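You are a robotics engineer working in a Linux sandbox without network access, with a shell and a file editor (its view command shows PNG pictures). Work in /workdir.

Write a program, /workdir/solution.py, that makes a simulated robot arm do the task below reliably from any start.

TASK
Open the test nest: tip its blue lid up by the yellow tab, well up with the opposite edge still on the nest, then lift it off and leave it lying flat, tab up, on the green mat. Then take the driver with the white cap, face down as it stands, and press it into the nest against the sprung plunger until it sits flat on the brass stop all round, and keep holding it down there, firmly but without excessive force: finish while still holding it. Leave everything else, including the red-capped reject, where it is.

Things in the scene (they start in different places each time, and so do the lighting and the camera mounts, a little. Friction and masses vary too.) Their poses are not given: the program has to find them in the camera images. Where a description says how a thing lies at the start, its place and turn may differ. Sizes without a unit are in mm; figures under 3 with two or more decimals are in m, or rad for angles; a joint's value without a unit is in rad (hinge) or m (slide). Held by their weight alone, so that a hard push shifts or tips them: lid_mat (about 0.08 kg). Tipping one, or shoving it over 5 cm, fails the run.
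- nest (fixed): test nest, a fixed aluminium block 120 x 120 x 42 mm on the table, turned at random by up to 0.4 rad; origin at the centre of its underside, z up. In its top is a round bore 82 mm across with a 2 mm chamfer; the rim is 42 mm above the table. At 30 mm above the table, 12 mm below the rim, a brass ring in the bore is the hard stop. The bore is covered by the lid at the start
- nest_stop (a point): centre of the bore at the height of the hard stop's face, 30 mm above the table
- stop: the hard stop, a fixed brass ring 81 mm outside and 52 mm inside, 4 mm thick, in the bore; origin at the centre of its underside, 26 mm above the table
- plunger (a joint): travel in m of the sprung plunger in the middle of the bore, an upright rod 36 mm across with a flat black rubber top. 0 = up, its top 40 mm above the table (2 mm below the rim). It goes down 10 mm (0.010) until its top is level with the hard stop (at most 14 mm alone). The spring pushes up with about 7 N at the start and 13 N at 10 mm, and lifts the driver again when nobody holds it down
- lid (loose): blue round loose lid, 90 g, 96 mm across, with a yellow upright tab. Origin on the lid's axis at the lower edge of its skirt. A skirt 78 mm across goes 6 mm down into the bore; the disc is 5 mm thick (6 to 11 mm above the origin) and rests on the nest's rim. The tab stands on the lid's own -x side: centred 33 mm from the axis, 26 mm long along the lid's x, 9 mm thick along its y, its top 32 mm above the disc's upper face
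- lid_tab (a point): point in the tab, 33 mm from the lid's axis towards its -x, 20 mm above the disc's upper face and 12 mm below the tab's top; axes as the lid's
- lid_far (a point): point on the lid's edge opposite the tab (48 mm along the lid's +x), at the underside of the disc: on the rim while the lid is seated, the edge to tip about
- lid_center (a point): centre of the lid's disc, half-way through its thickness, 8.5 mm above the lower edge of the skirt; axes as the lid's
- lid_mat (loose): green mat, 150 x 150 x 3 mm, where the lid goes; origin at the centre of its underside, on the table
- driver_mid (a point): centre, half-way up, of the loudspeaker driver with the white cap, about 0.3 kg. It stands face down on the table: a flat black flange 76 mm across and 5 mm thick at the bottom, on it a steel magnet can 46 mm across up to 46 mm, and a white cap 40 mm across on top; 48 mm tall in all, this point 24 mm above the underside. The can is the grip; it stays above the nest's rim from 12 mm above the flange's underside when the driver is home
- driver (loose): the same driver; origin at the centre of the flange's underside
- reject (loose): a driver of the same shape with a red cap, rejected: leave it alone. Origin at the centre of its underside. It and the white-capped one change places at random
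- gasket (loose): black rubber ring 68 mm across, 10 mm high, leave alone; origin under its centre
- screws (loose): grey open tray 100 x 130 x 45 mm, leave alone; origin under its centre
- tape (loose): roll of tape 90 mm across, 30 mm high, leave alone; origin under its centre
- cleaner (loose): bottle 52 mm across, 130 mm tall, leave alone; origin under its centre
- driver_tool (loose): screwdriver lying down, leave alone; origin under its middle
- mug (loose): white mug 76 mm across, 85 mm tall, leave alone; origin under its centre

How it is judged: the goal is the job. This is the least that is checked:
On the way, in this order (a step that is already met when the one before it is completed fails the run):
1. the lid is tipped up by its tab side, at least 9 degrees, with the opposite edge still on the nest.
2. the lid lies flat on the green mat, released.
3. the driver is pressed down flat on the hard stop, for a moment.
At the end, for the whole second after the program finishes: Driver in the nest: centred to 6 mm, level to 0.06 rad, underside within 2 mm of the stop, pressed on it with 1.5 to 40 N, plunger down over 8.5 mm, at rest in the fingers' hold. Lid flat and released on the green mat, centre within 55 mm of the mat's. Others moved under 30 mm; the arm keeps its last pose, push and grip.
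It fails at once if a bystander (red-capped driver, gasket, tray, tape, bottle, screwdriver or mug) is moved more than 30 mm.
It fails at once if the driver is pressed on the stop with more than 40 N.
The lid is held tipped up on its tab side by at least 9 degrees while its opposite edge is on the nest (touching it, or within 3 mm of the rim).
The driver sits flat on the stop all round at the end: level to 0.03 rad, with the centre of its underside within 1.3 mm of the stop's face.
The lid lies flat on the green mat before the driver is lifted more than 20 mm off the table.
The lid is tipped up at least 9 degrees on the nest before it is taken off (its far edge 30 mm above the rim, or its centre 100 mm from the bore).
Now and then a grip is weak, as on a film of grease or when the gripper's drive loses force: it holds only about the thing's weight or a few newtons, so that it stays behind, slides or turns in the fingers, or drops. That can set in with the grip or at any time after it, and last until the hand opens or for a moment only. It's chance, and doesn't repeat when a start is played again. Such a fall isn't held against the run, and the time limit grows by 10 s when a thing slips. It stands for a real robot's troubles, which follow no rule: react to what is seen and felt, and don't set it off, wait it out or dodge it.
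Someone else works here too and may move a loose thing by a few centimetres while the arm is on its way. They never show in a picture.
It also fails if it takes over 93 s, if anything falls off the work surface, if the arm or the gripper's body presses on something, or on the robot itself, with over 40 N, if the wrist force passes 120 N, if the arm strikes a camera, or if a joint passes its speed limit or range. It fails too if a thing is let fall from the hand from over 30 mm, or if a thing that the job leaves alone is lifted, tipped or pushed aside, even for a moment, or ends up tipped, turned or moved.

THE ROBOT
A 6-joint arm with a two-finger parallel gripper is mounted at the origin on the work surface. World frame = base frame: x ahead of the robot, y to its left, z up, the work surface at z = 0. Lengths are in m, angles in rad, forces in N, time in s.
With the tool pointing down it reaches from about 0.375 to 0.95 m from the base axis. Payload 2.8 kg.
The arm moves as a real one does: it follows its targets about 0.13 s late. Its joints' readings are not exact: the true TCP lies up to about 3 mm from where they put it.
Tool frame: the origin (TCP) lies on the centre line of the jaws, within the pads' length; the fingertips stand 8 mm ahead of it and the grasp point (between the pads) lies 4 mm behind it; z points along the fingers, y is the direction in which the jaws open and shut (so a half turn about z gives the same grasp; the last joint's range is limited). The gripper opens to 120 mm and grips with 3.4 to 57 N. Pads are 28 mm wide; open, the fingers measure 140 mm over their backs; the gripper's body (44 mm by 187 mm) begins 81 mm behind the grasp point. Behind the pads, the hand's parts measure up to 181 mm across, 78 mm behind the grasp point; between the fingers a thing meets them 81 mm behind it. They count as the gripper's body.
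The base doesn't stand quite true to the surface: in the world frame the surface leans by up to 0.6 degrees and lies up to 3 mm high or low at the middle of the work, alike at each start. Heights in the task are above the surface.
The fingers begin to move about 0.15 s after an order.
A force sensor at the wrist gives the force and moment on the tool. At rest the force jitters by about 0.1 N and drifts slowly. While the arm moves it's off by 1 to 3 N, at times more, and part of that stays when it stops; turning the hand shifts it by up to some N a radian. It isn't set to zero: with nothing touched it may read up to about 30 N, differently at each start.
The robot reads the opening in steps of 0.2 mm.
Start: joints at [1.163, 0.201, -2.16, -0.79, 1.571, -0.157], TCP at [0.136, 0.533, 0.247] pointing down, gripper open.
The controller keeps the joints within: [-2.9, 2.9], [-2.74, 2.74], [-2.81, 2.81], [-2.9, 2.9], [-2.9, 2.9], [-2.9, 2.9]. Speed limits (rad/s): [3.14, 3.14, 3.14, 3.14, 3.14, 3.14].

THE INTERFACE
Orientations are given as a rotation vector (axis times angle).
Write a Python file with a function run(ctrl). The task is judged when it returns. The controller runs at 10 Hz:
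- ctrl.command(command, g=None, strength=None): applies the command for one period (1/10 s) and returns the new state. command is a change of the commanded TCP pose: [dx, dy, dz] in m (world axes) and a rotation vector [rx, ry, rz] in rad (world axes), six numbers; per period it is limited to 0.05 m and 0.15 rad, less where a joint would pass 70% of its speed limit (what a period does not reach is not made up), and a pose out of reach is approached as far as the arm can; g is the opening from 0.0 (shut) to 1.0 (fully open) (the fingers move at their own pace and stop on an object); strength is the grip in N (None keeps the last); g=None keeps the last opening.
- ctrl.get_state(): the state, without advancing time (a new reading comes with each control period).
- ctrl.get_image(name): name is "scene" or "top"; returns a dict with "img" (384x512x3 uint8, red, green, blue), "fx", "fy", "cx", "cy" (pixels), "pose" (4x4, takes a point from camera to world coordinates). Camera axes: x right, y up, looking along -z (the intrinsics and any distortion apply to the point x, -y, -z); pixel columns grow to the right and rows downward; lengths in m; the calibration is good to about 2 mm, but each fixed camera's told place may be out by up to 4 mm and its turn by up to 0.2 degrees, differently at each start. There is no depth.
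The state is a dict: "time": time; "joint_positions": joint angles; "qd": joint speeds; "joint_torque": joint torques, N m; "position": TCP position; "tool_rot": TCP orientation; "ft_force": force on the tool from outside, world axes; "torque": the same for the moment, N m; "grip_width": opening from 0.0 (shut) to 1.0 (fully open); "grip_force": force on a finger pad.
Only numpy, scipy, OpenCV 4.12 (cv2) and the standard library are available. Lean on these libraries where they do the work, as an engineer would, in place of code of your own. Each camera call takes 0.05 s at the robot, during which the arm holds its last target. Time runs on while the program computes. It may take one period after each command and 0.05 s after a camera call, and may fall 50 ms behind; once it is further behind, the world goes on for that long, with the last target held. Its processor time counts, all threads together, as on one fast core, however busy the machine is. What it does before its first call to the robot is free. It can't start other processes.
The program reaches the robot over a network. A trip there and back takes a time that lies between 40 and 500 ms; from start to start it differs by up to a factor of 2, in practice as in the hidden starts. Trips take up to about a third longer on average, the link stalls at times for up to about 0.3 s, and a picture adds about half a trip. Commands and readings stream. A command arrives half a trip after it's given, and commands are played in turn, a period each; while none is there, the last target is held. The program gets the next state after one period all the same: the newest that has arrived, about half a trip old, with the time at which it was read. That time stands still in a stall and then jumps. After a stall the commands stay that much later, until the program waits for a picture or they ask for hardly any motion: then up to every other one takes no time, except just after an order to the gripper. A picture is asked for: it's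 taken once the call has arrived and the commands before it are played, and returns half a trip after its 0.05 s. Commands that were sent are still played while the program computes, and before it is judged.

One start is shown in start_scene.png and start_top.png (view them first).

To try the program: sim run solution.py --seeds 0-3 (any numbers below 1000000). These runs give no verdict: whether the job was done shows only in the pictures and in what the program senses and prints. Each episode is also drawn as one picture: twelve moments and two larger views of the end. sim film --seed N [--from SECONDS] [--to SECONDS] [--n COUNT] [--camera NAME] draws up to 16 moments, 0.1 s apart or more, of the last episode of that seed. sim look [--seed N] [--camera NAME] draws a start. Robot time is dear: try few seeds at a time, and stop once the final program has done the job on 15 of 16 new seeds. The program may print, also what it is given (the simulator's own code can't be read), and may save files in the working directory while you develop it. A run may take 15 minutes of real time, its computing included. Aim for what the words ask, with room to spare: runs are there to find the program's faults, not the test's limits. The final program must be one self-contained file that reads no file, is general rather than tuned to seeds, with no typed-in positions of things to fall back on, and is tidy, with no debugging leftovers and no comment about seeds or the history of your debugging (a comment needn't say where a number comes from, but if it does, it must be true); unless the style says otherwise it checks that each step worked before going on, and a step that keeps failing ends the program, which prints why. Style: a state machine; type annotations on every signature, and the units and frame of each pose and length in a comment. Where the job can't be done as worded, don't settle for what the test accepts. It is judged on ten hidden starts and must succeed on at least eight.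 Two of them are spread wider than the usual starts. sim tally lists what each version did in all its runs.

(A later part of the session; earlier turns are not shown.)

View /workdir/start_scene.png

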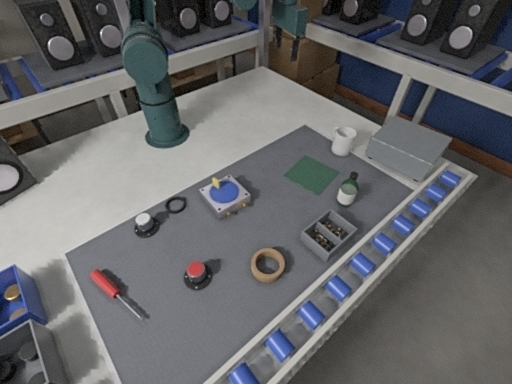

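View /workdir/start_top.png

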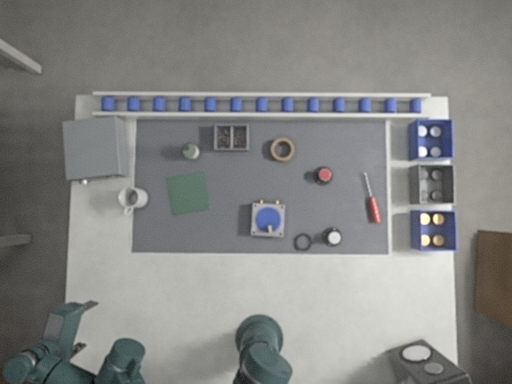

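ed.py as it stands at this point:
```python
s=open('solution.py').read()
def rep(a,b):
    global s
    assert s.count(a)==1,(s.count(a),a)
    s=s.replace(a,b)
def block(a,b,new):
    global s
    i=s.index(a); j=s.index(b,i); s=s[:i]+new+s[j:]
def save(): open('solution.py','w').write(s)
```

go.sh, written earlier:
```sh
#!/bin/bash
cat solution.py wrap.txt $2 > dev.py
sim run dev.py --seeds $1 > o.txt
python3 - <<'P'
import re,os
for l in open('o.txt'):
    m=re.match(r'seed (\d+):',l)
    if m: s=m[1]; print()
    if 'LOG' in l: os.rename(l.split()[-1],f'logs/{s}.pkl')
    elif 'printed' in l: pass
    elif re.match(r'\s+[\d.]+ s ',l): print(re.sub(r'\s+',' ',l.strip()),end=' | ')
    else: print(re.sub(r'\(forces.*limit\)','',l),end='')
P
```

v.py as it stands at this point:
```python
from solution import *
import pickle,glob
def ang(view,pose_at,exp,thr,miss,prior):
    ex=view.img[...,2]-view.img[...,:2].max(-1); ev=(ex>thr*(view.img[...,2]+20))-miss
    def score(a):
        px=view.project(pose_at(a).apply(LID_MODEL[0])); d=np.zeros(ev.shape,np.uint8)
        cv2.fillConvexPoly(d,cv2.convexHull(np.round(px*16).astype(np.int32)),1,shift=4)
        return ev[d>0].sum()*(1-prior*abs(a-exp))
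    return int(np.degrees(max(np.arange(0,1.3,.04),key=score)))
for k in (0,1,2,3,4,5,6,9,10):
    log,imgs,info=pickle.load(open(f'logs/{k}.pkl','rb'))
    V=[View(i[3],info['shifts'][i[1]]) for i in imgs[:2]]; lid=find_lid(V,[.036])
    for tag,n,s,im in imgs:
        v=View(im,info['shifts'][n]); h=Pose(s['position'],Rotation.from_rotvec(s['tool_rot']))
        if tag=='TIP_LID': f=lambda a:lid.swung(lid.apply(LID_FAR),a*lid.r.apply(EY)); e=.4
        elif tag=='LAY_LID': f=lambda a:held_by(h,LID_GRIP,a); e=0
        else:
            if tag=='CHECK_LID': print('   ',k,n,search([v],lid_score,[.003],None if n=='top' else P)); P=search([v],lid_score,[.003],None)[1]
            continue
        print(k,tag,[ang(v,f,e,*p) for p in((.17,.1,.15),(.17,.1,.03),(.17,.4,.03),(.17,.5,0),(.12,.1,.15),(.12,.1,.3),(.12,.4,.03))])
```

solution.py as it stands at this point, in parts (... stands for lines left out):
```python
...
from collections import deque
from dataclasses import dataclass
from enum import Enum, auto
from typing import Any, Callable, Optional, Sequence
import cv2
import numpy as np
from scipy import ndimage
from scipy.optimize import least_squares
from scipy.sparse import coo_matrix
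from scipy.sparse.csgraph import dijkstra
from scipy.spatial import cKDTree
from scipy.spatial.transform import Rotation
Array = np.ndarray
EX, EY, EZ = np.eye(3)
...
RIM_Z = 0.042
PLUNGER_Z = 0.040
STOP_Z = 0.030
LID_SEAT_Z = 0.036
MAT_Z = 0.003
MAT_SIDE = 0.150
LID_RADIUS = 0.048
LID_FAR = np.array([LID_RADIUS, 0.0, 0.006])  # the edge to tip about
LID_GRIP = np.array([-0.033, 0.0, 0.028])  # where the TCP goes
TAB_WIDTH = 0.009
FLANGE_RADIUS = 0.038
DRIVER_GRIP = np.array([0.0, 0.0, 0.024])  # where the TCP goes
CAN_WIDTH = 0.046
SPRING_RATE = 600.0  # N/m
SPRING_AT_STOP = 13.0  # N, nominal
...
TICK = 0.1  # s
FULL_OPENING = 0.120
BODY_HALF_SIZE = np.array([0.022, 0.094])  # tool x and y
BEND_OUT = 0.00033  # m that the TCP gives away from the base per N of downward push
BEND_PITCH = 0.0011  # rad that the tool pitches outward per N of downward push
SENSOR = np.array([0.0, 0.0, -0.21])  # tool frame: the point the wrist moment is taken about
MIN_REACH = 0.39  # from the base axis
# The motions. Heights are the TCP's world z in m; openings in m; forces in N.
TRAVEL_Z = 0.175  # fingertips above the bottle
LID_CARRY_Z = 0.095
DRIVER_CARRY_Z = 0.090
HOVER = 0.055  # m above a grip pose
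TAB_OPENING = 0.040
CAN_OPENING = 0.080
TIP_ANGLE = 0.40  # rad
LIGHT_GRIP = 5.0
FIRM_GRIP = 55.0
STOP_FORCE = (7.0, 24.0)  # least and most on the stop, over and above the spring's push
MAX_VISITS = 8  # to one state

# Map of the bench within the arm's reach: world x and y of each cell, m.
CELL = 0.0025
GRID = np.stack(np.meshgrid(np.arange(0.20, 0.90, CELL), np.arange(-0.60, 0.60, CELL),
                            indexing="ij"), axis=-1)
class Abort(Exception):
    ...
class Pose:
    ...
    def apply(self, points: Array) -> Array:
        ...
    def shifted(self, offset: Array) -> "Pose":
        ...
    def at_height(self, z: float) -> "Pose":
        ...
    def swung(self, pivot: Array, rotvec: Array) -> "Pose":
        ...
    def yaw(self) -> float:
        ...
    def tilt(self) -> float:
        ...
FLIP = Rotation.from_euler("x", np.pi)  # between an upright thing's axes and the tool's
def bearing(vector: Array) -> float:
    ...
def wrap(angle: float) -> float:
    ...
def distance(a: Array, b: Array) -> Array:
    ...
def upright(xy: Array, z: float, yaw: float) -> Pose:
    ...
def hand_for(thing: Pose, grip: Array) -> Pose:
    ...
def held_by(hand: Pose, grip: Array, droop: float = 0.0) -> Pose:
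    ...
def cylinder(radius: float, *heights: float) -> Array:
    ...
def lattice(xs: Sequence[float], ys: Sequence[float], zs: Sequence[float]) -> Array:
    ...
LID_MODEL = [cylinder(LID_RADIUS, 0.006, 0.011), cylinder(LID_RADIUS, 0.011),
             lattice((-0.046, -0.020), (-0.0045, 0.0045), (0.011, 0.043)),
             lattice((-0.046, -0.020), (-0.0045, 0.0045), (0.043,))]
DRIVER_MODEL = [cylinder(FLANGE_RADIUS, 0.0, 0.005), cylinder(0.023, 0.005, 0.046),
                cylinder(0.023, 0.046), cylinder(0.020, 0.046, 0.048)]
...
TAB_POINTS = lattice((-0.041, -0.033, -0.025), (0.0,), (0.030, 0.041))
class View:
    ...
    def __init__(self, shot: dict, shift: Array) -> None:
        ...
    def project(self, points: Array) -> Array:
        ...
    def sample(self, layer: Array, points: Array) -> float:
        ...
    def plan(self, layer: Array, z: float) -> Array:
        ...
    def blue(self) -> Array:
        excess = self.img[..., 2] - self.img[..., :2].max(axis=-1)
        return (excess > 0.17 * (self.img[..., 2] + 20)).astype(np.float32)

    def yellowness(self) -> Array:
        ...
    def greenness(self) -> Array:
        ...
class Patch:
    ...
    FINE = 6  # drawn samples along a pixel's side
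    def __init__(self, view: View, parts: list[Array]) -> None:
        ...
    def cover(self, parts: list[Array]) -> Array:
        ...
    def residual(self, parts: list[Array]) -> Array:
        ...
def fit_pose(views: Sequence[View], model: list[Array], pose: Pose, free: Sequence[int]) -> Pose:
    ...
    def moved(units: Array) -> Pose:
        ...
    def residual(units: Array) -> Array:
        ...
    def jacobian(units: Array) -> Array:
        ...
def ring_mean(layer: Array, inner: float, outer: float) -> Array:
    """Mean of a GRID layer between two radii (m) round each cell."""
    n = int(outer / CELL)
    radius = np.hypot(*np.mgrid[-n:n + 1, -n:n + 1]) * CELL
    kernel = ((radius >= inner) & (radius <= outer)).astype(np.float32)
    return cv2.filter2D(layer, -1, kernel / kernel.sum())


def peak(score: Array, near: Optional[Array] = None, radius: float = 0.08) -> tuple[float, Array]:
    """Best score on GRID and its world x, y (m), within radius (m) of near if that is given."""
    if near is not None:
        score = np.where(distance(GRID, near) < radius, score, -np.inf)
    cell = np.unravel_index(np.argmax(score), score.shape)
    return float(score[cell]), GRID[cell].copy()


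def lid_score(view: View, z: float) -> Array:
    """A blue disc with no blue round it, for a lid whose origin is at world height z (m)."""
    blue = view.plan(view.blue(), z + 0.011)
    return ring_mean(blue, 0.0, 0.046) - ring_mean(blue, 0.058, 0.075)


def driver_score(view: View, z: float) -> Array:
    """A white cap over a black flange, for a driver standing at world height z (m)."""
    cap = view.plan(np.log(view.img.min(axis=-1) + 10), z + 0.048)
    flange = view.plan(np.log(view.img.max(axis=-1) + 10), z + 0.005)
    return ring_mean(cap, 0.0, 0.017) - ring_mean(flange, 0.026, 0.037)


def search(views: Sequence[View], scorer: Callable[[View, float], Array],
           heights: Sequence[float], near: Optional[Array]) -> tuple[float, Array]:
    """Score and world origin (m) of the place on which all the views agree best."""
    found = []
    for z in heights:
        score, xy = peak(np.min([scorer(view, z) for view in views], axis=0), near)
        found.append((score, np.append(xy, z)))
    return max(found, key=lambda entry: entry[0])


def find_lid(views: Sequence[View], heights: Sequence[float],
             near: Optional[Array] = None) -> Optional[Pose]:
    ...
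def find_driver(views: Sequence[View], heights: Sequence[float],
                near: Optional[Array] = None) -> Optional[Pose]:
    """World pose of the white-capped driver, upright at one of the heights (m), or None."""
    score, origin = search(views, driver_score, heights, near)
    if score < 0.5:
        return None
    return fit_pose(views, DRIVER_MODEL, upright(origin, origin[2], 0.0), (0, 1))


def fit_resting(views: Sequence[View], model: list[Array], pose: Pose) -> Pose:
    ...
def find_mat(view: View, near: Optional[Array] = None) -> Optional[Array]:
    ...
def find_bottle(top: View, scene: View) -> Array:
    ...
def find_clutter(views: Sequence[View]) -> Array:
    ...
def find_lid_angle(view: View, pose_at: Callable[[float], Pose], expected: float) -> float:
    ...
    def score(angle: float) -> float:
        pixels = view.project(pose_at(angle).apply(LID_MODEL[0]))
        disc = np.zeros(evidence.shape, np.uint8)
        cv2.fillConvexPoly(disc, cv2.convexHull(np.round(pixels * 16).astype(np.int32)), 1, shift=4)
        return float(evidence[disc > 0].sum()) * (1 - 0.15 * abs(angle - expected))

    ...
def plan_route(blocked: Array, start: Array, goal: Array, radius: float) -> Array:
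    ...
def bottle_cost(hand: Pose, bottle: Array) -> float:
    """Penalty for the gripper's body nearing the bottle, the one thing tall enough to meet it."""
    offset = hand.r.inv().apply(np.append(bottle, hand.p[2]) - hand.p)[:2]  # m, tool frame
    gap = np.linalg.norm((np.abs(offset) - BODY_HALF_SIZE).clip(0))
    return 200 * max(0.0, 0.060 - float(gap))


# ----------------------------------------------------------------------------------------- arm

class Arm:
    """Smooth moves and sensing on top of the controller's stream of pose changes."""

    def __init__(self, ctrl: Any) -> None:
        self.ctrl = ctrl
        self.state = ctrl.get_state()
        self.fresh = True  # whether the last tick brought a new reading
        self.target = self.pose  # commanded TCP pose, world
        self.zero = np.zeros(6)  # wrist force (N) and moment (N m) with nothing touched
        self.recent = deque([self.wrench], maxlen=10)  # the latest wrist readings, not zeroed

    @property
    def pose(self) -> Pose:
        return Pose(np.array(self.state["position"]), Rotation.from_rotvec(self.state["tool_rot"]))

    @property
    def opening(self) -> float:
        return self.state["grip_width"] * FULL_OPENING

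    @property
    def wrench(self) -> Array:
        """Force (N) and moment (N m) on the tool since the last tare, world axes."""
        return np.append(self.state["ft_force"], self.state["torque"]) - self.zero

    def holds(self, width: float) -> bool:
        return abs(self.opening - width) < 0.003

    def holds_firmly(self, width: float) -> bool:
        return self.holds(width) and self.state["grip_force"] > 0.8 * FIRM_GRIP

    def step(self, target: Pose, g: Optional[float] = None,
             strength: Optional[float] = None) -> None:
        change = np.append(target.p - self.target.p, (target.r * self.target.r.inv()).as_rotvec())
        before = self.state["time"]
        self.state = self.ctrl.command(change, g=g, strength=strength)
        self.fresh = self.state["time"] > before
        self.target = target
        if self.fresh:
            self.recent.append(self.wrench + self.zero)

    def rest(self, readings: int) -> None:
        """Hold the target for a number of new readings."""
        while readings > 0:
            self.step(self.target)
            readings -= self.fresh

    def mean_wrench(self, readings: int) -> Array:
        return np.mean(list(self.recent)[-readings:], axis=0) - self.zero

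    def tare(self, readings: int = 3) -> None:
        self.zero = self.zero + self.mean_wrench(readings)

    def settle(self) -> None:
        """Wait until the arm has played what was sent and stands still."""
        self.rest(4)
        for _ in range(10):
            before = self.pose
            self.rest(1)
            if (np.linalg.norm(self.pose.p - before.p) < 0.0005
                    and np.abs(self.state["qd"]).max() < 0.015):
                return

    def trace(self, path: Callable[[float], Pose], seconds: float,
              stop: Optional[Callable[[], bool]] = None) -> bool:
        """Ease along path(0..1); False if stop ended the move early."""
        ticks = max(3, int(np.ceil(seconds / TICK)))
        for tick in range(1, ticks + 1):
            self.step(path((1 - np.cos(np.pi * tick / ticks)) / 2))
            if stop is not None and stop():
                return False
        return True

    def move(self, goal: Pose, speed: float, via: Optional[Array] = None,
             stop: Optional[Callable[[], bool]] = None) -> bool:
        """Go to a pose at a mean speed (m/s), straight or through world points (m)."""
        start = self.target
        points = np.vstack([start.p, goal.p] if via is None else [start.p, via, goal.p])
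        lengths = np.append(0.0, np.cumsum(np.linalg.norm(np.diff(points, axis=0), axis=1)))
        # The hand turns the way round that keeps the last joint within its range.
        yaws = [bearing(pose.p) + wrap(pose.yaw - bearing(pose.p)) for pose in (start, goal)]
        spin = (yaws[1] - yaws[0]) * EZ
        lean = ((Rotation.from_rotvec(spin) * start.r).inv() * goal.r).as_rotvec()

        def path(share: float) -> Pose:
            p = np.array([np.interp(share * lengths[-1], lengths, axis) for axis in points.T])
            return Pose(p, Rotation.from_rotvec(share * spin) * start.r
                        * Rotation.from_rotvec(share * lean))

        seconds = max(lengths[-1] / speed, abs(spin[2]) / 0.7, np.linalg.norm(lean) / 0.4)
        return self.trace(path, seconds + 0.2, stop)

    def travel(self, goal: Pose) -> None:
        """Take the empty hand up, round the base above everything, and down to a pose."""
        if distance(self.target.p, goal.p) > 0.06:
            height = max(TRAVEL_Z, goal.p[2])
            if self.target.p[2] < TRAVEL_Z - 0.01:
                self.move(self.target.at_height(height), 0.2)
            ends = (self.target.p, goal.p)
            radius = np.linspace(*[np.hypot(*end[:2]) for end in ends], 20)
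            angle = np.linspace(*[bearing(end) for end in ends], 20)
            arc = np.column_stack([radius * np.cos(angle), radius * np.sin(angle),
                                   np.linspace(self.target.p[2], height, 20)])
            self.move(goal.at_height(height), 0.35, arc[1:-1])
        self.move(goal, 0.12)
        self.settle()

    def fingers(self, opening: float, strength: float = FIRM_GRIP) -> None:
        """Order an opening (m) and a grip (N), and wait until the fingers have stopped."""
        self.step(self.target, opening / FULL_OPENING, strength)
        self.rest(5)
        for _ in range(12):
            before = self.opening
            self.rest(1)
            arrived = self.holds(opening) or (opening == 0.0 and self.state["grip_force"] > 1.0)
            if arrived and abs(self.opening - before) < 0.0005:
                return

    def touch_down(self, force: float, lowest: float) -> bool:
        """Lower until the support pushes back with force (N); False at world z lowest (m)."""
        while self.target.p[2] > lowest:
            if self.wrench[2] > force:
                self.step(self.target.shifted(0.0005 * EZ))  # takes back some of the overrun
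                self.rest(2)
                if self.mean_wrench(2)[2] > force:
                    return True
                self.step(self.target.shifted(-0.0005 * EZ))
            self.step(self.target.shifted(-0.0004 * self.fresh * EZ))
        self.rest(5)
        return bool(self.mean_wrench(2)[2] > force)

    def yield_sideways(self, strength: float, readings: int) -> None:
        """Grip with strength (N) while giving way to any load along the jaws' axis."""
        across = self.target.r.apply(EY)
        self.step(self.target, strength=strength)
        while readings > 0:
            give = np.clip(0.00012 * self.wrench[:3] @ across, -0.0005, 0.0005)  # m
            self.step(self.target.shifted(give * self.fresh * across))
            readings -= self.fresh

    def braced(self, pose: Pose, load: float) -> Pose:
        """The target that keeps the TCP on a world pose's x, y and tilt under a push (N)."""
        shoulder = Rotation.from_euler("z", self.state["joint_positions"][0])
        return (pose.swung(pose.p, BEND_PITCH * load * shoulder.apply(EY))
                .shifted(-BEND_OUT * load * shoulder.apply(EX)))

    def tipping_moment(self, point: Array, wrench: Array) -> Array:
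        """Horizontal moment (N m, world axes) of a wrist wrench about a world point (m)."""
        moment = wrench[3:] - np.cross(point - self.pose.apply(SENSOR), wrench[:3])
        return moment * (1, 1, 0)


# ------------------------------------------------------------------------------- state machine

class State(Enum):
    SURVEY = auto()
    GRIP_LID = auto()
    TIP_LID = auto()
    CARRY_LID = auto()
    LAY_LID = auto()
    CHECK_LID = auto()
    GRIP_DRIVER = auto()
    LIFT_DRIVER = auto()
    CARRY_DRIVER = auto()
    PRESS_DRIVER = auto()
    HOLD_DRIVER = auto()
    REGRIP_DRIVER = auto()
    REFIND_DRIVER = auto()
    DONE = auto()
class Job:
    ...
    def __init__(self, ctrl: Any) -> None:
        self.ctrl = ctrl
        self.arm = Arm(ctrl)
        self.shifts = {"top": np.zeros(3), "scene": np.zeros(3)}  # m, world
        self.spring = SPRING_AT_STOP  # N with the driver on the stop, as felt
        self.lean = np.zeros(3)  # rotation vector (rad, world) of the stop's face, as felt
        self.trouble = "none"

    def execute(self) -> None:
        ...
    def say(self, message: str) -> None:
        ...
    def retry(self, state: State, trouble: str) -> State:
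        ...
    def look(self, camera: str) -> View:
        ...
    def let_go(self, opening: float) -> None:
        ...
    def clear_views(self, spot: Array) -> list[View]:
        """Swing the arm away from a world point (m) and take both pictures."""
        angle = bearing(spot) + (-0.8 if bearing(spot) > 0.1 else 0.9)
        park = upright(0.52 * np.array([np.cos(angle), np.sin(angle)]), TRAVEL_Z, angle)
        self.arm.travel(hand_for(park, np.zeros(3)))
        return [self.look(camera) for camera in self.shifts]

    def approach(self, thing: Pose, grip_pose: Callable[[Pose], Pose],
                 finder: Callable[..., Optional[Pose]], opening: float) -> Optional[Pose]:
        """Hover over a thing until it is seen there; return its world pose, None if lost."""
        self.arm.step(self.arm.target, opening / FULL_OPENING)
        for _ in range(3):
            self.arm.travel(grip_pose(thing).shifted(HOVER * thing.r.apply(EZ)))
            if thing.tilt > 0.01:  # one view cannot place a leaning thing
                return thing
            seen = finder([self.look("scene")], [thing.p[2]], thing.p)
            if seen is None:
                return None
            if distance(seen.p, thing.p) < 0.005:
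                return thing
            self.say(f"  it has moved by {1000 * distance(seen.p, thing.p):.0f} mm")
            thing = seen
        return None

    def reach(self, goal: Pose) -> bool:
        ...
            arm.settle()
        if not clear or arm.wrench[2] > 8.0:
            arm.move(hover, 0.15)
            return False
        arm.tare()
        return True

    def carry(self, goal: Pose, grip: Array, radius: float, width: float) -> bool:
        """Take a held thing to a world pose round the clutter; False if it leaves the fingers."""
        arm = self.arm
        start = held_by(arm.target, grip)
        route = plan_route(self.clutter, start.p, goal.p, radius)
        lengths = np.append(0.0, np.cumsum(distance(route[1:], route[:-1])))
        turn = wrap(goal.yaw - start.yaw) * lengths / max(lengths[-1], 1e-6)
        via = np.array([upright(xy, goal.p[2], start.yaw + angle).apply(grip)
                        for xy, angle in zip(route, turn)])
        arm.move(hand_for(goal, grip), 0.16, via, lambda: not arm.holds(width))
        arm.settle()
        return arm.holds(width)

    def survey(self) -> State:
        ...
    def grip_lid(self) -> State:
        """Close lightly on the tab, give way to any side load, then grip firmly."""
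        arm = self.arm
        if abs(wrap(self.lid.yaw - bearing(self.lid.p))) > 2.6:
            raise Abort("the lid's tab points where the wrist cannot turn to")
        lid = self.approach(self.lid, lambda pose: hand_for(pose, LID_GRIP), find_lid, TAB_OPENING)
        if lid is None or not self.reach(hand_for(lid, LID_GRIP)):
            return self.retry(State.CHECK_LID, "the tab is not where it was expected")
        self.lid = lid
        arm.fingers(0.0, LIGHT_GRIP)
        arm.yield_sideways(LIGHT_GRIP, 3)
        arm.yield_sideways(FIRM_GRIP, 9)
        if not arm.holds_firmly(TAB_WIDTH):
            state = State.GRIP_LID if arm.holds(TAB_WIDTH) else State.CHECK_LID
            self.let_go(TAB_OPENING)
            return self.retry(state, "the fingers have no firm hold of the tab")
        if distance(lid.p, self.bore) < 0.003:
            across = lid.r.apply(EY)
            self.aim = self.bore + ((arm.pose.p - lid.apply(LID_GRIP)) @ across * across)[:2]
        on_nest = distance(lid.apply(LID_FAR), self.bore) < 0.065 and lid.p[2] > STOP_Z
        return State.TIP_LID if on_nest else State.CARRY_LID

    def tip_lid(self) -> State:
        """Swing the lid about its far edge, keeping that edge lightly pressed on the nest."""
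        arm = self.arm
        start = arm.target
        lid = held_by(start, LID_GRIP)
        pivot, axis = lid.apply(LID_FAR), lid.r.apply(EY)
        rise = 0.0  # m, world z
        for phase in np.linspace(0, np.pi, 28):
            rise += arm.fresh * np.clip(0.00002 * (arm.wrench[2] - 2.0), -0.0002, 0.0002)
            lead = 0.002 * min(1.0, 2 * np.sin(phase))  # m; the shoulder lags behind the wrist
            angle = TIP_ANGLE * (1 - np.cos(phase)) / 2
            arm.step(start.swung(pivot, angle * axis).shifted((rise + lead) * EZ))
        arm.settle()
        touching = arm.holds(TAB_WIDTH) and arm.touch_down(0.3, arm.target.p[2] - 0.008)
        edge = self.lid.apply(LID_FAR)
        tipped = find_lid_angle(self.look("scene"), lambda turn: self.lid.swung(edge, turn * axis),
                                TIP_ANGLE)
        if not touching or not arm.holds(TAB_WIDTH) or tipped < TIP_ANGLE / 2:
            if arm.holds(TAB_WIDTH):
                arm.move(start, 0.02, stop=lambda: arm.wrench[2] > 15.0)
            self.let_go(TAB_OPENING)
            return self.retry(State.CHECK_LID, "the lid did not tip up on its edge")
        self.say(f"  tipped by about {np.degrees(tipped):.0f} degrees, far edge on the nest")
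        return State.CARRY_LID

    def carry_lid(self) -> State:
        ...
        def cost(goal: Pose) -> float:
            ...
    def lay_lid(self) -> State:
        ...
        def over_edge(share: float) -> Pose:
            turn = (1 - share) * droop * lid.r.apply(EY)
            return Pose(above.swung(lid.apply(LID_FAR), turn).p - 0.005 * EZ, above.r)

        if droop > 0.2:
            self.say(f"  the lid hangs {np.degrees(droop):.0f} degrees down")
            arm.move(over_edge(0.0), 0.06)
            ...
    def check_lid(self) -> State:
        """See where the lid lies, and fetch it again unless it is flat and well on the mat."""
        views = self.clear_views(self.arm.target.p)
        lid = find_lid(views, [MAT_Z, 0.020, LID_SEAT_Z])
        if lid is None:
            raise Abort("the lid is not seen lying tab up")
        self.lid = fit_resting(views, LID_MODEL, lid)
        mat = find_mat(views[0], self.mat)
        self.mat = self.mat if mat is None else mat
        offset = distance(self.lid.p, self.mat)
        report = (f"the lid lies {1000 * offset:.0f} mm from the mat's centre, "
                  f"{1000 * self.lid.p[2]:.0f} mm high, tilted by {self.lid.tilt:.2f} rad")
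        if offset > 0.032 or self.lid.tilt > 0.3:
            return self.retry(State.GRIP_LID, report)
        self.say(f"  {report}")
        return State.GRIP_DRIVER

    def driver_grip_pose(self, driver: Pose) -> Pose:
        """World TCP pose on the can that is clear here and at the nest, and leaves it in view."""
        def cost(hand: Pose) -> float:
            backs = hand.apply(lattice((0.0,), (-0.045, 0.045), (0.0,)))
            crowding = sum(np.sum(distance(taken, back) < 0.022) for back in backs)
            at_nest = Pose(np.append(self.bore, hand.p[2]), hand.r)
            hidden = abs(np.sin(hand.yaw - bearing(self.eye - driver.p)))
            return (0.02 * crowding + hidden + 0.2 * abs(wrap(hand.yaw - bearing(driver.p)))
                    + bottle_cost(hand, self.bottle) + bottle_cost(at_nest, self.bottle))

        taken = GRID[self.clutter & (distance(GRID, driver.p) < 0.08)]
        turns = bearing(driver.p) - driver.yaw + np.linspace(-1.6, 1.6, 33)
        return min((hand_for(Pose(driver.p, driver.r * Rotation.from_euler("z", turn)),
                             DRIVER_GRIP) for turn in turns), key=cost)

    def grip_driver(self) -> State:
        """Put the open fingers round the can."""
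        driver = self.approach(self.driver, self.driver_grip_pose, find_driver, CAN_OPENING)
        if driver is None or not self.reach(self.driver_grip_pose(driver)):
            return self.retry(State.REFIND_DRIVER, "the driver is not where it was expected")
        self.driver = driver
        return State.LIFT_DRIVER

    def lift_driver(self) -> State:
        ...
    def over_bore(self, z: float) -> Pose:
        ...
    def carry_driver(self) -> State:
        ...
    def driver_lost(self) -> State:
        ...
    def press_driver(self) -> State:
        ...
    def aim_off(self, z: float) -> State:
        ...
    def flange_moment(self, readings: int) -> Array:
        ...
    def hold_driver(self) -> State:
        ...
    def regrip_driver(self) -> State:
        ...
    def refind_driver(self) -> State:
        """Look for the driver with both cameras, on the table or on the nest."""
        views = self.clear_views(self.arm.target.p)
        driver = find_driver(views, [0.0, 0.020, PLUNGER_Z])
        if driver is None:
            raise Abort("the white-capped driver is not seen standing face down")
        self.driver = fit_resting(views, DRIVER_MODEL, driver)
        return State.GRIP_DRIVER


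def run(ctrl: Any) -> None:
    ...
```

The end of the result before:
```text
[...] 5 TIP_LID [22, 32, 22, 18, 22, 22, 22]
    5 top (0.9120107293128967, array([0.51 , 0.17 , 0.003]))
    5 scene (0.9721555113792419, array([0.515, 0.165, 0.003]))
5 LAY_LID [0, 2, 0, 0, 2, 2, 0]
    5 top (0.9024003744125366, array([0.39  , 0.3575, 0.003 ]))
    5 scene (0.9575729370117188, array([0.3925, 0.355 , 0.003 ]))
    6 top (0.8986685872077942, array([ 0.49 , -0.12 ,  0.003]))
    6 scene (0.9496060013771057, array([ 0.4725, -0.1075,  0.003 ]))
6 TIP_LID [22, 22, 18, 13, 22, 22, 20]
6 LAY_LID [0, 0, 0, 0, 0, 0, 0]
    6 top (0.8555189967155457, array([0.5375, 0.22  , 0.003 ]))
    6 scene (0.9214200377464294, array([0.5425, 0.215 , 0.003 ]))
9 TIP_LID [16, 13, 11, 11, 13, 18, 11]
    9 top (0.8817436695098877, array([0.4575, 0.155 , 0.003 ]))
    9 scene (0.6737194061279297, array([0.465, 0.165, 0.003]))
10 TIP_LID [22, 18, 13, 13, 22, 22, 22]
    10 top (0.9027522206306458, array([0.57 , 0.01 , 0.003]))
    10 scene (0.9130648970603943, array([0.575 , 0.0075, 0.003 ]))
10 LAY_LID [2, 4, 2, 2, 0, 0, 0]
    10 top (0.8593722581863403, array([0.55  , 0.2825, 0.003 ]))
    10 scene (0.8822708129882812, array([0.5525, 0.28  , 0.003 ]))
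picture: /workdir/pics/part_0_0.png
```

```bash
cd /workdir; cat > v.py <<'E'
from solution import *
import pickle,glob
np.set_printoptions(precision=2,suppress=True)
def rep(V,H):
    score,o=search(V,lid_score,H,None); L=[v.yellowness() for v in V]
    y=[np.mean([v.sample(l,upright(o,o[2],a).apply(TAB_POINTS)) for v,l in zip(V,L)]) for a in np.linspace(-np.pi,np.pi,73)]
    return f"s{score:.2f} z{o[2]:.3f} y{max(y):.0f} med{np.median(y):.0f} a{np.argmax(y)*5-180}"
for k in (0,1,2,3,4,5,6,9,10):
    log,imgs,info=pickle.load(open(f'logs/{k}.pkl','rb'))
    W=[View(i[3],info['shifts'][i[1]]) for i in imgs]
    for i,x in enumerate(imgs):
        if x[1]=='top' and 'DRIVER' not in x[0]: print(k,x[0],*[rep(V,[.003,.02,.036]) for V in(W[i:i+2],W[i:i+1])],sep=' | ')
        if x[0]=='GRIP_LID': print(k,x[0],rep(W[i:i+1],[.036 if x[2]['position'][2]>.1 else 0]))
        if x[0]=='GRIP_DRIVER': print(k,x[0],search(W[i:i+1],driver_score,[.04 if x[2]['position'][2]>.1 else 0],x[2]['position']))
for k in range(16):
    d=pickle.load(open(f'data/{k}.pkl','rb')); W=[View(d[n][0],np.zeros(3)) for n in('top','scene')]
    print(k,*[rep(V,[.036]) for V in(W,W[:1],W[1:])],sep=' | ')
E
python3 v.py
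```

```text
0 | SURVEY | s0.86 z0.020 y37 med-44 a-15 | s0.88 z0.003 y37 med-38 a-10
0 GRIP_LID s0.94 z0.036 y59 med-48 a-15
0 | CHECK_LID | s0.91 z0.003 y29 med-30 a-10 | s0.91 z0.003 y20 med-36 a-10
0 GRIP_DRIVER (0.7199082374572754, array([ 0.55, -0.27,  0.  ]))
1 | SURVEY | s0.88 z0.036 y41 med-20 a20 | s0.90 z0.003 y27 med-36 a15
1 GRIP_LID s0.94 z0.036 y44 med-21 a10
1 | CHECK_LID | s0.87 z0.003 y33 med-18 a15 | s0.88 z0.003 y25 med-31 a15
1 GRIP_DRIVER (0.5882339477539062, array([ 0.51, -0.37,  0.  ]))
2 | SURVEY | s0.90 z0.036 y40 med-36 a-40 | s0.91 z0.003 y28 med-37 a-40
2 GRIP_LID s0.95 z0.036 y51 med-33 a-40
2 | CHECK_LID | s0.92 z0.003 y40 med-33 a-35 | s0.92 z0.003 y33 med-37 a-40
2 GRIP_DRIVER (0.7263612747192383, array([ 0.67, -0.19,  0.  ]))
2 GRIP_DRIVER (0.7272772789001465, array([ 0.66, -0.19,  0.  ]))
3 | SURVEY | s0.87 z0.036 y53 med-34 a-10 | s0.89 z0.003 y40 med-36 a-15
3 GRIP_LID s0.94 z0.036 y63 med-38 a-10
3 | CHECK_LID | s0.85 z0.003 y39 med-18 a-10 | s0.85 z0.003 y34 med-27 a-10
3 GRIP_DRIVER (0.8784961700439453, array([ 0.4 , -0.23,  0.  ]))
4 | SURVEY | s0.85 z0.020 y40 med-38 a-35 | s0.87 z0.003 y34 med-31 a-35
4 GRIP_LID s0.94 z0.036 y56 med-31 a-35
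4 | CHECK_LID | s0.87 z0.003 y50 med-32 a-35 | s0.87 z0.003 y39 med-32 a-35
4 GRIP_DRIVER (0.6109714508056641, array([ 0.39, -0.33,  0.  ]))
5 | SURVEY | s0.88 z0.036 y45 med-38 a-30 | s0.90 z0.003 y28 med-37 a-30
5 GRIP_LID s0.95 z0.036 y58 med-41 a-30
5 | CHECK_LID | s0.91 z0.003 y42 med-36 a-25 | s0.91 z0.003 y34 med-39 a-30
5 GRIP_LID s0.97 z0.000 y45 med-39 a-25
5 GRIP_LID s0.96 z0.000 y49 med-38 a-20
5 | CHECK_LID | s0.90 z0.003 y48 med-27 a-25 | s0.90 z0.003 y44 med-38 a-25
5 GRIP_DRIVER (0.9322371482849121, array([ 0.58, -0.16,  0.  ]))
6 | SURVEY | s0.87 z0.036 y44 med-29 a-15 | s0.90 z0.003 y29 med-32 a-10
6 GRIP_LID s0.94 z0.036 y57 med-30 a-15
6 | CHECK_LID | s0.87 z0.036 y44 med-30 a-15 | s0.90 z0.003 y30 med-33 a-10
6 GRIP_LID s0.93 z0.036 y58 med-32 a-10
6 | CHECK_LID | s0.86 z0.003 y50 med-20 a-10 | s0.86 z0.003 y38 med-26 a-10
6 GRIP_DRIVER (0.8977136611938477, array([ 0.49, -0.39,  0.  ]))
9 | SURVEY | s0.89 z0.036 y47 med-23 a30 | s0.91 z0.003 y28 med-35 a35
9 GRIP_LID s0.91 z0.036 y63 med-9 a40
9 GRIP_LID s0.91 z0.036 y63 med-10 a40
9 | CHECK_LID | s0.67 z0.003 y5 med-16 a55 | s0.88 z0.003 y33 med-32 a55
10 | SURVEY | s0.87 z0.036 y47 med-31 a0 | s0.89 z0.003 y27 med-34 a0
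10 GRIP_LID s0.93 z0.036 y64 med-34 a0
10 | CHECK_LID | s0.89 z0.003 y38 med-26 a20 | s0.90 z0.003 y28 med-32 a15
10 GRIP_LID s0.91 z0.000 y56 med-23 a25
10 | CHECK_LID | s0.86 z0.003 y45 med-18 a20 | s0.86 z0.003 y30 med-29 a20
10 GRIP_DRIVER (0.6427106857299805, array([ 0.57, -0.23,  0.  ]))
10 GRIP_DRIVER (0.6843538284301758, array([ 0.5 , -0.09,  0.04]))
0 | s0.85 z0.036 y43 med-42 a-10 | s0.85 z0.036 y38 med-36 a-10 | s0.94 z0.036 y56 med-45 a-10
1 | s0.84 z0.036 y38 med-20 a10 | s0.88 z0.036 y29 med-35 a15 | s0.93 z0.036 y44 med-23 a10
2 | s0.90 z0.036 y39 med-38 a-40 | s0.90 z0.036 y31 med-37 a-40 | s0.95 z0.036 y51 med-36 a-35
3 | s0.87 z0.036 y53 med-34 a-15 | s0.87 z0.036 y40 med-33 a-15 | s0.94 z0.036 y61 med-38 a-15
4 | s0.85 z0.036 y46 med-31 a-35 | s0.85 z0.036 y37 med-32 a-35 | s0.94 z0.036 y55 med-30 a-35
5 | s0.89 z0.036 y44 med-37 a-30 | s0.89 z0.036 y30 med-36 a-35 | s0.95 z0.036 y53 med-40 a-30
6 | s0.87 z0.036 y42 med-29 a-15 | s0.87 z0.036 y29 med-31 a-10 | s0.94 z0.036 y57 med-30 a-15
7 | s0.91 z0.036 y47 med-32 a5 | s0.91 z0.036 y27 med-43 a5 | s0.94 z0.036 y63 med-28 a5
8 | s0.83 z0.036 y39 med-15 a10 | s0.86 z0.036 y27 med-31 a10 | s0.89 z0.036 y65 med-13 a10
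9 | s0.89 z0.036 y45 med-25 a35 | s0.89 z0.036 y31 med-36 a30 | s0.91 z0.036 y64 med-11 a35
10 | s0.88 z0.036 y46 med-31 a-5 | s0.88 z0.036 y31 med-33 a0 | s0.93 z0.036 y60 med-34 a-5
11 | s0.90 z0.036 y44 med-42 a-40 | s0.90 z0.036 y34 med-42 a-40 | s0.96 z0.036 y51 med-47 a-35
12 | s0.86 z0.036 y34 med-27 a-30 | s0.89 z0.036 y33 med-43 a-30 | s0.94 z0.036 y31 med-21 a-30
13 | s0.87 z0.036 y31 med-40 a-30 | s0.87 z0.036 y26 med-35 a-35 | s0.98 z0.036 y36 med-45 a-30
14 | s0.91 z0.036 y41 med-31 a25 | s0.93 z0.036 y27 med-42 a30 | s0.93 z0.036 y57 med-26 a25
15 | s0.87 z0.036 y47 med-35 a-25 | s0.87 z0.036 y35 med-33 a-30 | s0.97 z0.036 y48 med-49 a-25
```

```bash
cd /workdir; cat > v.py <<'E'
from solution import *
import pickle,glob
np.set_printoptions(precision=2,suppress=True,linewidth=200)
def s2(view,z):
    white=view.plan(np.log(view.img.min(axis=-1) + 10), z + 0.048)
    flange=ring_mean(view.plan(np.log(view.img.max(axis=-1) + 10), z + 0.005),.026,.037)
    cap=ring_mean(white,0,.017); sur=ring_mean(white,.027,.036)
    return np.minimum(cap-flange,1.5*(cap-sur))
def s3(view,z):
    white=view.plan(np.log(view.img.min(axis=-1) + 10), z + 0.048)
    flange=ring_mean(view.plan(np.log(view.img.max(axis=-1) + 10), z + 0.005),.026,.037)
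    cap=ring_mean(white,0,.017); sur=ring_mean(white,.027,.036); far=ring_mean(white,.045,.06)
    return np.minimum(cap-flange,2*(cap-np.maximum(sur,far)))
def row(V,p):
    r=[]
    for f in(driver_score,s2,s3):
        s=np.min([f(v,0) for v in V],0); d=distance(GRID,p)
        r+=[s[d<.015].max(),s[(d>.035)&(d<(9 if len(V)>1 else .25))].max()]
    return np.array(r)
for k in range(16):
    d=pickle.load(open(f'data/{k}.pkl','rb')); W=[View(d[n][0],np.zeros(3)) for n in('top','scene')]; p=find_driver(W,[0]).p
    print(k,row(W,p),row(W[1:],p))
for k in (0,1,2,3,4,5,6,10):
    log,imgs,info=pickle.load(open(f'logs/{k}.pkl','rb'))
    x=[i for i in imgs if i[0]=='GRIP_DRIVER'][0]; print(k,row([View(x[3],info['shifts']['scene'])],x[2]['position']))
E
python3 v.py
```

```text
0 [0.75 0.28 0.75 0.28 0.75 0.28] [0.78 0.36 0.78 0.21 0.78 0.27]
1 [0.61 0.4  0.61 0.36 0.61 0.3 ] [0.61 0.5  0.61 0.42 0.61 0.48]
2 [0.87 0.36 0.87 0.34 0.87 0.34] [0.93 0.44 0.93 0.33 0.93 0.33]
3 [0.88 0.43 0.79 0.29 0.86 0.21] [1.02 0.83 0.88 0.37 1.02 0.37]
4 [0.82 0.34 0.76 0.27 0.82 0.27] [0.82 0.43 0.78 0.4  0.82 0.4 ]
5 [1.01 0.34 1.01 0.29 0.97 0.29] [1.01 0.93 1.01 0.54 1.01 0.51]
6 [0.69 0.26 0.69 0.26 0.69 0.26] [0.93 0.75 0.93 0.44 0.93 0.47]
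7 [0.8  0.38 0.8  0.28 0.8  0.28] [0.87 0.4  0.87 0.36 0.87 0.36]
8 [0.74 0.43 0.73 0.34 0.74 0.26] [0.82 0.4  0.82 0.4  0.82 0.4 ]
9 [0.84 0.33 0.84 0.24 0.8  0.24] [0.92 0.34 0.92 0.34 0.92 0.34]
10 [0.74 0.28 0.74 0.27 0.74 0.28] [0.74 0.54 0.74 0.35 0.74 0.36]
11 [0.66 0.39 0.65 0.25 0.66 0.25] [0.98 0.36 0.92 0.35 0.98 0.33]
12 [0.93 0.42 0.93 0.24 0.93 0.28] [0.93 0.32 0.93 0.32 0.93 0.32]
13 [0.85 0.26 0.85 0.2  0.85 0.2 ] [0.98 0.49 0.98 0.35 0.98 0.37]
14 [0.73 0.33 0.73 0.25 0.73 0.25] [0.73 0.51 0.73 0.33 0.73 0.38]
15 [0.76 0.25 0.76 0.22 0.76 0.22] [0.86 0.61 0.86 0.47 0.86 0.48]
0 [0.72 0.72 0.72 0.72 0.72 0.72]
1 [0.59 1.37 0.59 1.37 0.59 1.37]
2 [0.73 0.51 0.73 0.51 0.73 0.51]
3 [0.88 0.95 0.76 0.8  0.85 0.75]
4 [0.61 0.52 0.56 0.41 0.6  0.43]
5 [0.93 0.68 0.9  0.63 0.93 0.65]
6 [0.9  0.65 0.9  0.41 0.9  0.41]
10 [0.64 0.65 0.64 0.65 0.64 0.65]
```

```bash
cd /workdir; python3 - <<'E'
from ed import *
block("def driver_score(","def search(",'''def driver_score(view: View, z: float) -> Array:
    """A lone white cap over a black flange, for a driver standing at world height z (m)."""
    white = view.plan(np.log(view.img.min(axis=-1) + 10), z + 0.048)
    light = view.plan(np.log(view.img.max(axis=-1) + 10), z + 0.005)
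    cap = ring_mean(white, 0.0, 0.017)
    around = np.maximum(ring_mean(white, 0.027, 0.036), ring_mean(white, 0.045, 0.060))
    return np.minimum(cap - ring_mean(light, 0.026, 0.037), 2 * (cap - around))


''')
rep("radius: float = 0.08)","radius: float = 0.06)")
rep("if score < 0.5:","if score < 0.42:")
rep("excess > 0.17","excess > 0.15")
rep("(1 - 0.15 * abs(angle - expected))","(1 - 0.18 * abs(angle - expected))")
rep("tipped < TIP_ANGLE / 2","tipped < MIN_TIP_ANGLE")
rep("TIP_ANGLE = 0.40  # rad\n","TIP_ANGLE = 0.40  # rad\nMIN_TIP_ANGLE = 0.18  # rad that must be seen\n")
rep("return abs(self.opening - width) < 0.003","return abs(self.opening - width) < 0.002")
rep("arm.move(over_edge(0.0), 0.06)","arm.move(over_edge(0.0), 0.03, stop=lambda: arm.wrench[2] > 4.0)")
# hidden or hemmed-in things
block("    def approach(","    def carry(",'''    def beside_nest(self, thing: Pose) -> bool:
        """Whether a thing lies on the table so near the nest that the fingers may meet it."""
        return bool(thing.p[2] < STOP_Z and distance(thing.p, self.bore) < 0.135)

    def approach(self, thing: Pose, grip_pose: Callable[[Pose], Pose],
                 finder: Optional[Callable[..., Optional[Pose]]], opening: float) -> Optional[Pose]:
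        """Hover over a thing until finder sees it there; return its world pose, None if lost."""
        self.arm.step(self.arm.target, opening / FULL_OPENING)
        for _ in range(3):
            self.arm.travel(grip_pose(thing).shifted(HOVER * thing.r.apply(EZ)))
            if finder is None or thing.tilt > 0.01:  # one view cannot place a leaning thing
                return thing
            seen = finder([self.look("scene")], [thing.p[2]], thing.p)
            if seen is None:
                return None
            if distance(seen.p, thing.p) < 0.005:
                return thing
            self.say(f"  it has moved by {1000 * distance(seen.p, thing.p):.0f} mm")
            thing = seen
        return None

    def reach(self, goal: Pose, wary: bool = False) -> bool:
        """Lower the open fingers to a grip pose; back off and return False if they are blocked."""
        arm = self.arm
        arm.tare()
        hover = arm.target = arm.pose  # takes up any standing error between command and reading
        clear = arm.move(goal, 0.015 if wary else 0.06, stop=lambda: arm.wrench[2] > 6.0)
        if clear:
            arm.settle()
        if not clear or arm.wrench[2] > 6.0:
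            arm.step(arm.pose)
            arm.move(hover, 0.15)
            return False
        arm.tare()
        return True

''')
block("        lid = self.approach(self.lid","        self.lid = lid\n",'''        tight = self.beside_nest(self.lid)
        lid = self.approach(self.lid, lambda pose: hand_for(pose, LID_GRIP),
                            None if self.lid_hidden else find_lid,
                            0.6 * TAB_OPENING if tight else TAB_OPENING)
        grip = LID_GRIP + 0.005 * EX if tight else LID_GRIP  # m, lid frame
        if lid is None or not self.reach(hand_for(lid, grip), tight):
            return self.retry(State.CHECK_LID, "the tab is not where it was expected")
''')
block("        views = self.clear_views(self.arm.target.p)\n        lid =","        self.mat = self.mat if",'''        top, scene = self.clear_views(self.arm.target.p)
        lid = find_lid([top], [MAT_Z])
        if lid is None:
            top, scene = self.clear_views(self.arm.target.p)
            lid = find_lid([top], [MAT_Z])
        if lid is None:
            raise Abort("the lid is not seen lying tab up")
        score, origin = search([top, scene], lid_score, [MAT_Z, 0.020, LID_SEAT_Z], lid.p)
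        self.lid_hidden = score < 0.72 and distance(lid.p, self.bore) > 0.09
        self.lid = lid if self.lid_hidden else fit_resting([top, scene], LID_MODEL,
                                                           Pose(origin, lid.r))
        mat = find_mat(top, self.mat)
''')
rep("""        if lid is None:
            top, scene = self.clear_views(self.arm.target.p)
            lid = find_lid([top], [MAT_Z])
""","")
rep("""        self.trouble = "none"
""","""        self.lid_hidden = False  # from the scene camera
        self.trouble = "none"
""")
rep("""        taken = GRID[self.clutter & (distance(GRID, driver.p) < 0.08)]
""","""        nest = self.beside_nest(driver) & (distance(GRID, self.bore) < 0.085)
        taken = GRID[(self.clutter | nest) & (distance(GRID, driver.p) < 0.08)]
""")
rep("""        if driver is None or not self.reach(self.driver_grip_pose(driver)):
""","""        tight = self.beside_nest(self.driver)
        if driver is None or not self.reach(self.driver_grip_pose(driver), tight):
""")
save()
E
cat > v.py <<'E'
from solution import *
import pickle
np.set_printoptions(precision=2,suppress=True,linewidth=200)
for k in (0,1,2,3,4,5,6,10):
    log,imgs,info=pickle.load(open(f'logs/{k}.pkl','rb'))
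    x=[i for i in imgs if i[0]=='GRIP_DRIVER'][0]; s=driver_score(View(x[3],info['shifts']['scene']),0); d=distance(GRID,x[2]['position'])
    print(k,np.array([s[(d>a)&(d<b)].max() for a,b in((0,.01),(.03,.06),(.06,.08),(.08,.12))]))
E
python3 v.py; ./go.sh 9 f4.txt; ./go.sh 11-15
```

```text
0 [0.72 0.16 0.12 0.07]
1 [0.59 0.25 0.21 0.28]
2 [0.73 0.28 0.18 0.21]
3 [0.85 0.48 0.37 0.75]
4 [0.6  0.38 0.43 0.41]
5 [0.93 0.35 0.28 0.21]
6 [0.9  0.28 0.23 0.21]
10 [0.64 0.15 0.14 0.15]

seed 9: ran (82.09 s, 1.73 s of it while the program computed)
  peaks : {'wrist_N': 20.44, 'joint_speed': 0.32}; upsets: ['lid_mat was moved 22 mm at 16.6 s']
0.0 s SURVEY | 0.0 s GRIP_LID | 9.3 s TIP_LID | 13.1 s tipped by about 16 degrees, far edge on the nest | 13.1 s CARRY_LID | 18.9 s the lid slipped out of the fingers | 18.9 s CHECK_LID | 21.9 s the lid lies 113 mm from the mat's centre, 3 mm high, tilted by 0.00 rad | 21.9 s GRIP_LID | 33.5 s CARRY_LID | 36.8 s LAY_LID | 42.5 s CHECK_LID | 46.0 s the lid lies 7 mm from the mat's centre, 4 mm high, tilted by 0.00 rad | 46.0 s GRIP_DRIVER | 51.6 s LIFT_DRIVER | 54.0 s CARRY_DRIVER | 59.2 s the driver slipped out of the fingers | 59.2 s REFIND_DRIVER | 62.5 s GRIP_DRIVER | 70.0 s LIFT_DRIVER | 72.3 s CARRY_DRIVER | 73.8 s PRESS_DRIVER | 79.7 s HOLD_DRIVER | 80.5 s 11.3 N on the stop, 46 mm off its centre, and 12.3 N on the spring | 80.5 s done: holding the driver on the stop | seed 9 drawn, picture: /workdir/pics/film_33_9.png
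1 run

seed 11: ran (72.48 s, 1.34 s of it while the program computed)
  peaks : {'wrist_N': 27.13, 'joint_speed': 0.42}
0.0 s SURVEY | 0.0 s GRIP_LID | 9.7 s TIP_LID | 13.3 s tipped by about 23 degrees, far edge on the nest | 13.3 s CARRY_LID | 18.8 s LAY_LID | 25.1 s CHECK_LID | 27.9 s the lid lies 6 mm from the mat's centre, 1 mm high, tilted by 0.00 rad | 27.9 s GRIP_DRIVER | 34.2 s LIFT_DRIVER | 38.9 s the driver did not come up in a firm hold | 38.9 s GRIP_DRIVER | 42.0 s LIFT_DRIVER | 44.2 s CARRY_DRIVER | 47.5 s the driver slipped out of the fingers | 47.5 s REFIND_DRIVER | 50.5 s GRIP_DRIVER | 57.2 s LIFT_DRIVER | 59.4 s CARRY_DRIVER | 63.5 s PRESS_DRIVER | 70.1 s HOLD_DRIVER | 70.9 s 16.7 N on the stop, 19 mm off its centre, and 12.4 N on the spring | 70.9 s done: holding the driver on the stop | 
seed 12: ran (57.73 s, 1.3 s of it while the program computed)
  peaks : {'wrist_N': 30.92, 'joint_speed': 0.33}
0.0 s SURVEY | 0.0 s GRIP_LID | 9.9 s TIP_LID | 14.2 s tipped by about 23 degrees, far edge on the nest | 14.2 s CARRY_LID | 19.8 s LAY_LID | 26.3 s CHECK_LID | 29.7 s the lid lies 4 mm from the mat's centre, 2 mm high, tilted by 0.00 rad | 29.7 s GRIP_DRIVER | 35.5 s LIFT_DRIVER | 40.4 s the driver did not come up in a firm hold | 40.4 s GRIP_DRIVER | 43.3 s LIFT_DRIVER | 45.7 s CARRY_DRIVER | 49.1 s PRESS_DRIVER | 55.3 s HOLD_DRIVER | 56.2 s 19.9 N on the stop, 22 mm off its centre, and 12.6 N on the spring | 56.2 s done: holding the driver on the stop | 
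seed 13: ran (47.86 s, 1.34 s of it while the program computed)
  peaks : {'wrist_N': 25.59, 'joint_speed': 0.31}; upsets: ['lid_mat was moved 32 mm at 3.2 s']
0.0 s SURVEY | 0.0 s GRIP_LID | 9.8 s TIP_LID | 14.0 s tipped by about 23 degrees, far edge on the nest | 14.0 s CARRY_LID | 18.4 s LAY_LID | 18.4 s the mat has moved by 36 mm | 25.5 s CHECK_LID | 28.5 s the lid lies 9 mm from the mat's centre, 1 mm high, tilted by 0.00 rad | 28.5 s GRIP_DRIVER | 33.8 s LIFT_DRIVER | 36.0 s CARRY_DRIVER | 39.0 s PRESS_DRIVER | 45.6 s HOLD_DRIVER | 46.4 s 15.9 N on the stop, 22 mm off its centre, and 12.3 N on the spring | 46.4 s done: holding the driver on the stop | 
seed 14: ran (46.53 s, 1.07 s of it while the program computed)
  peaks : {'wrist_N': 28.39, 'joint_speed': 0.32}
0.0 s SURVEY | 0.0 s GRIP_LID | 9.0 s TIP_LID | 13.1 s tipped by about 23 degrees, far edge on the nest | 13.1 s CARRY_LID | 18.0 s LAY_LID | 24.5 s CHECK_LID | 27.5 s the lid lies 2 mm from the mat's centre, 2 mm high, tilted by 0.00 rad | 27.5 s GRIP_DRIVER | 32.5 s LIFT_DRIVER | 34.8 s CARRY_DRIVER | 37.7 s PRESS_DRIVER | 44.1 s HOLD_DRIVER | 45.0 s 17.6 N on the stop, 29 mm off its centre, and 12.3 N on the spring | 45.0 s done: holding the driver on the stop | 
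seed 15: ran (49.89 s, 1.03 s of it while the program computed)
  peaks : {'wrist_N': 24.94, 'joint_speed': 0.41}
0.0 s SURVEY | 0.0 s GRIP_LID | 9.8 s TIP_LID | 13.4 s tipped by about 25 degrees, far edge on the nest | 13.4 s CARRY_LID | 18.9 s LAY_LID | 25.3 s CHECK_LID | 28.5 s the lid lies 6 mm from the mat's centre, 2 mm high, tilted by 0.00 rad | 28.5 s GRIP_DRIVER | 34.3 s LIFT_DRIVER | 36.9 s CARRY_DRIVER | 40.7 s PRESS_DRIVER | 47.5 s HOLD_DRIVER | 48.3 s 14.9 N on the stop, 27 mm off its centre, and 12.3 N on the spring | 48.3 s done: holding the driver on the stop | seed 11 drawn, picture: /workdir/pics/film_38_11.png
seed 12 drawn, picture: /workdir/pics/film_38_12.png
seed 13 drawn, picture: /workdir/pics/film_38_13.png
seed 14 drawn, picture: /workdir/pics/film_38_14.png
seed 15 drawn, picture: /workdir/pics/film_38_15.png
5 run
```

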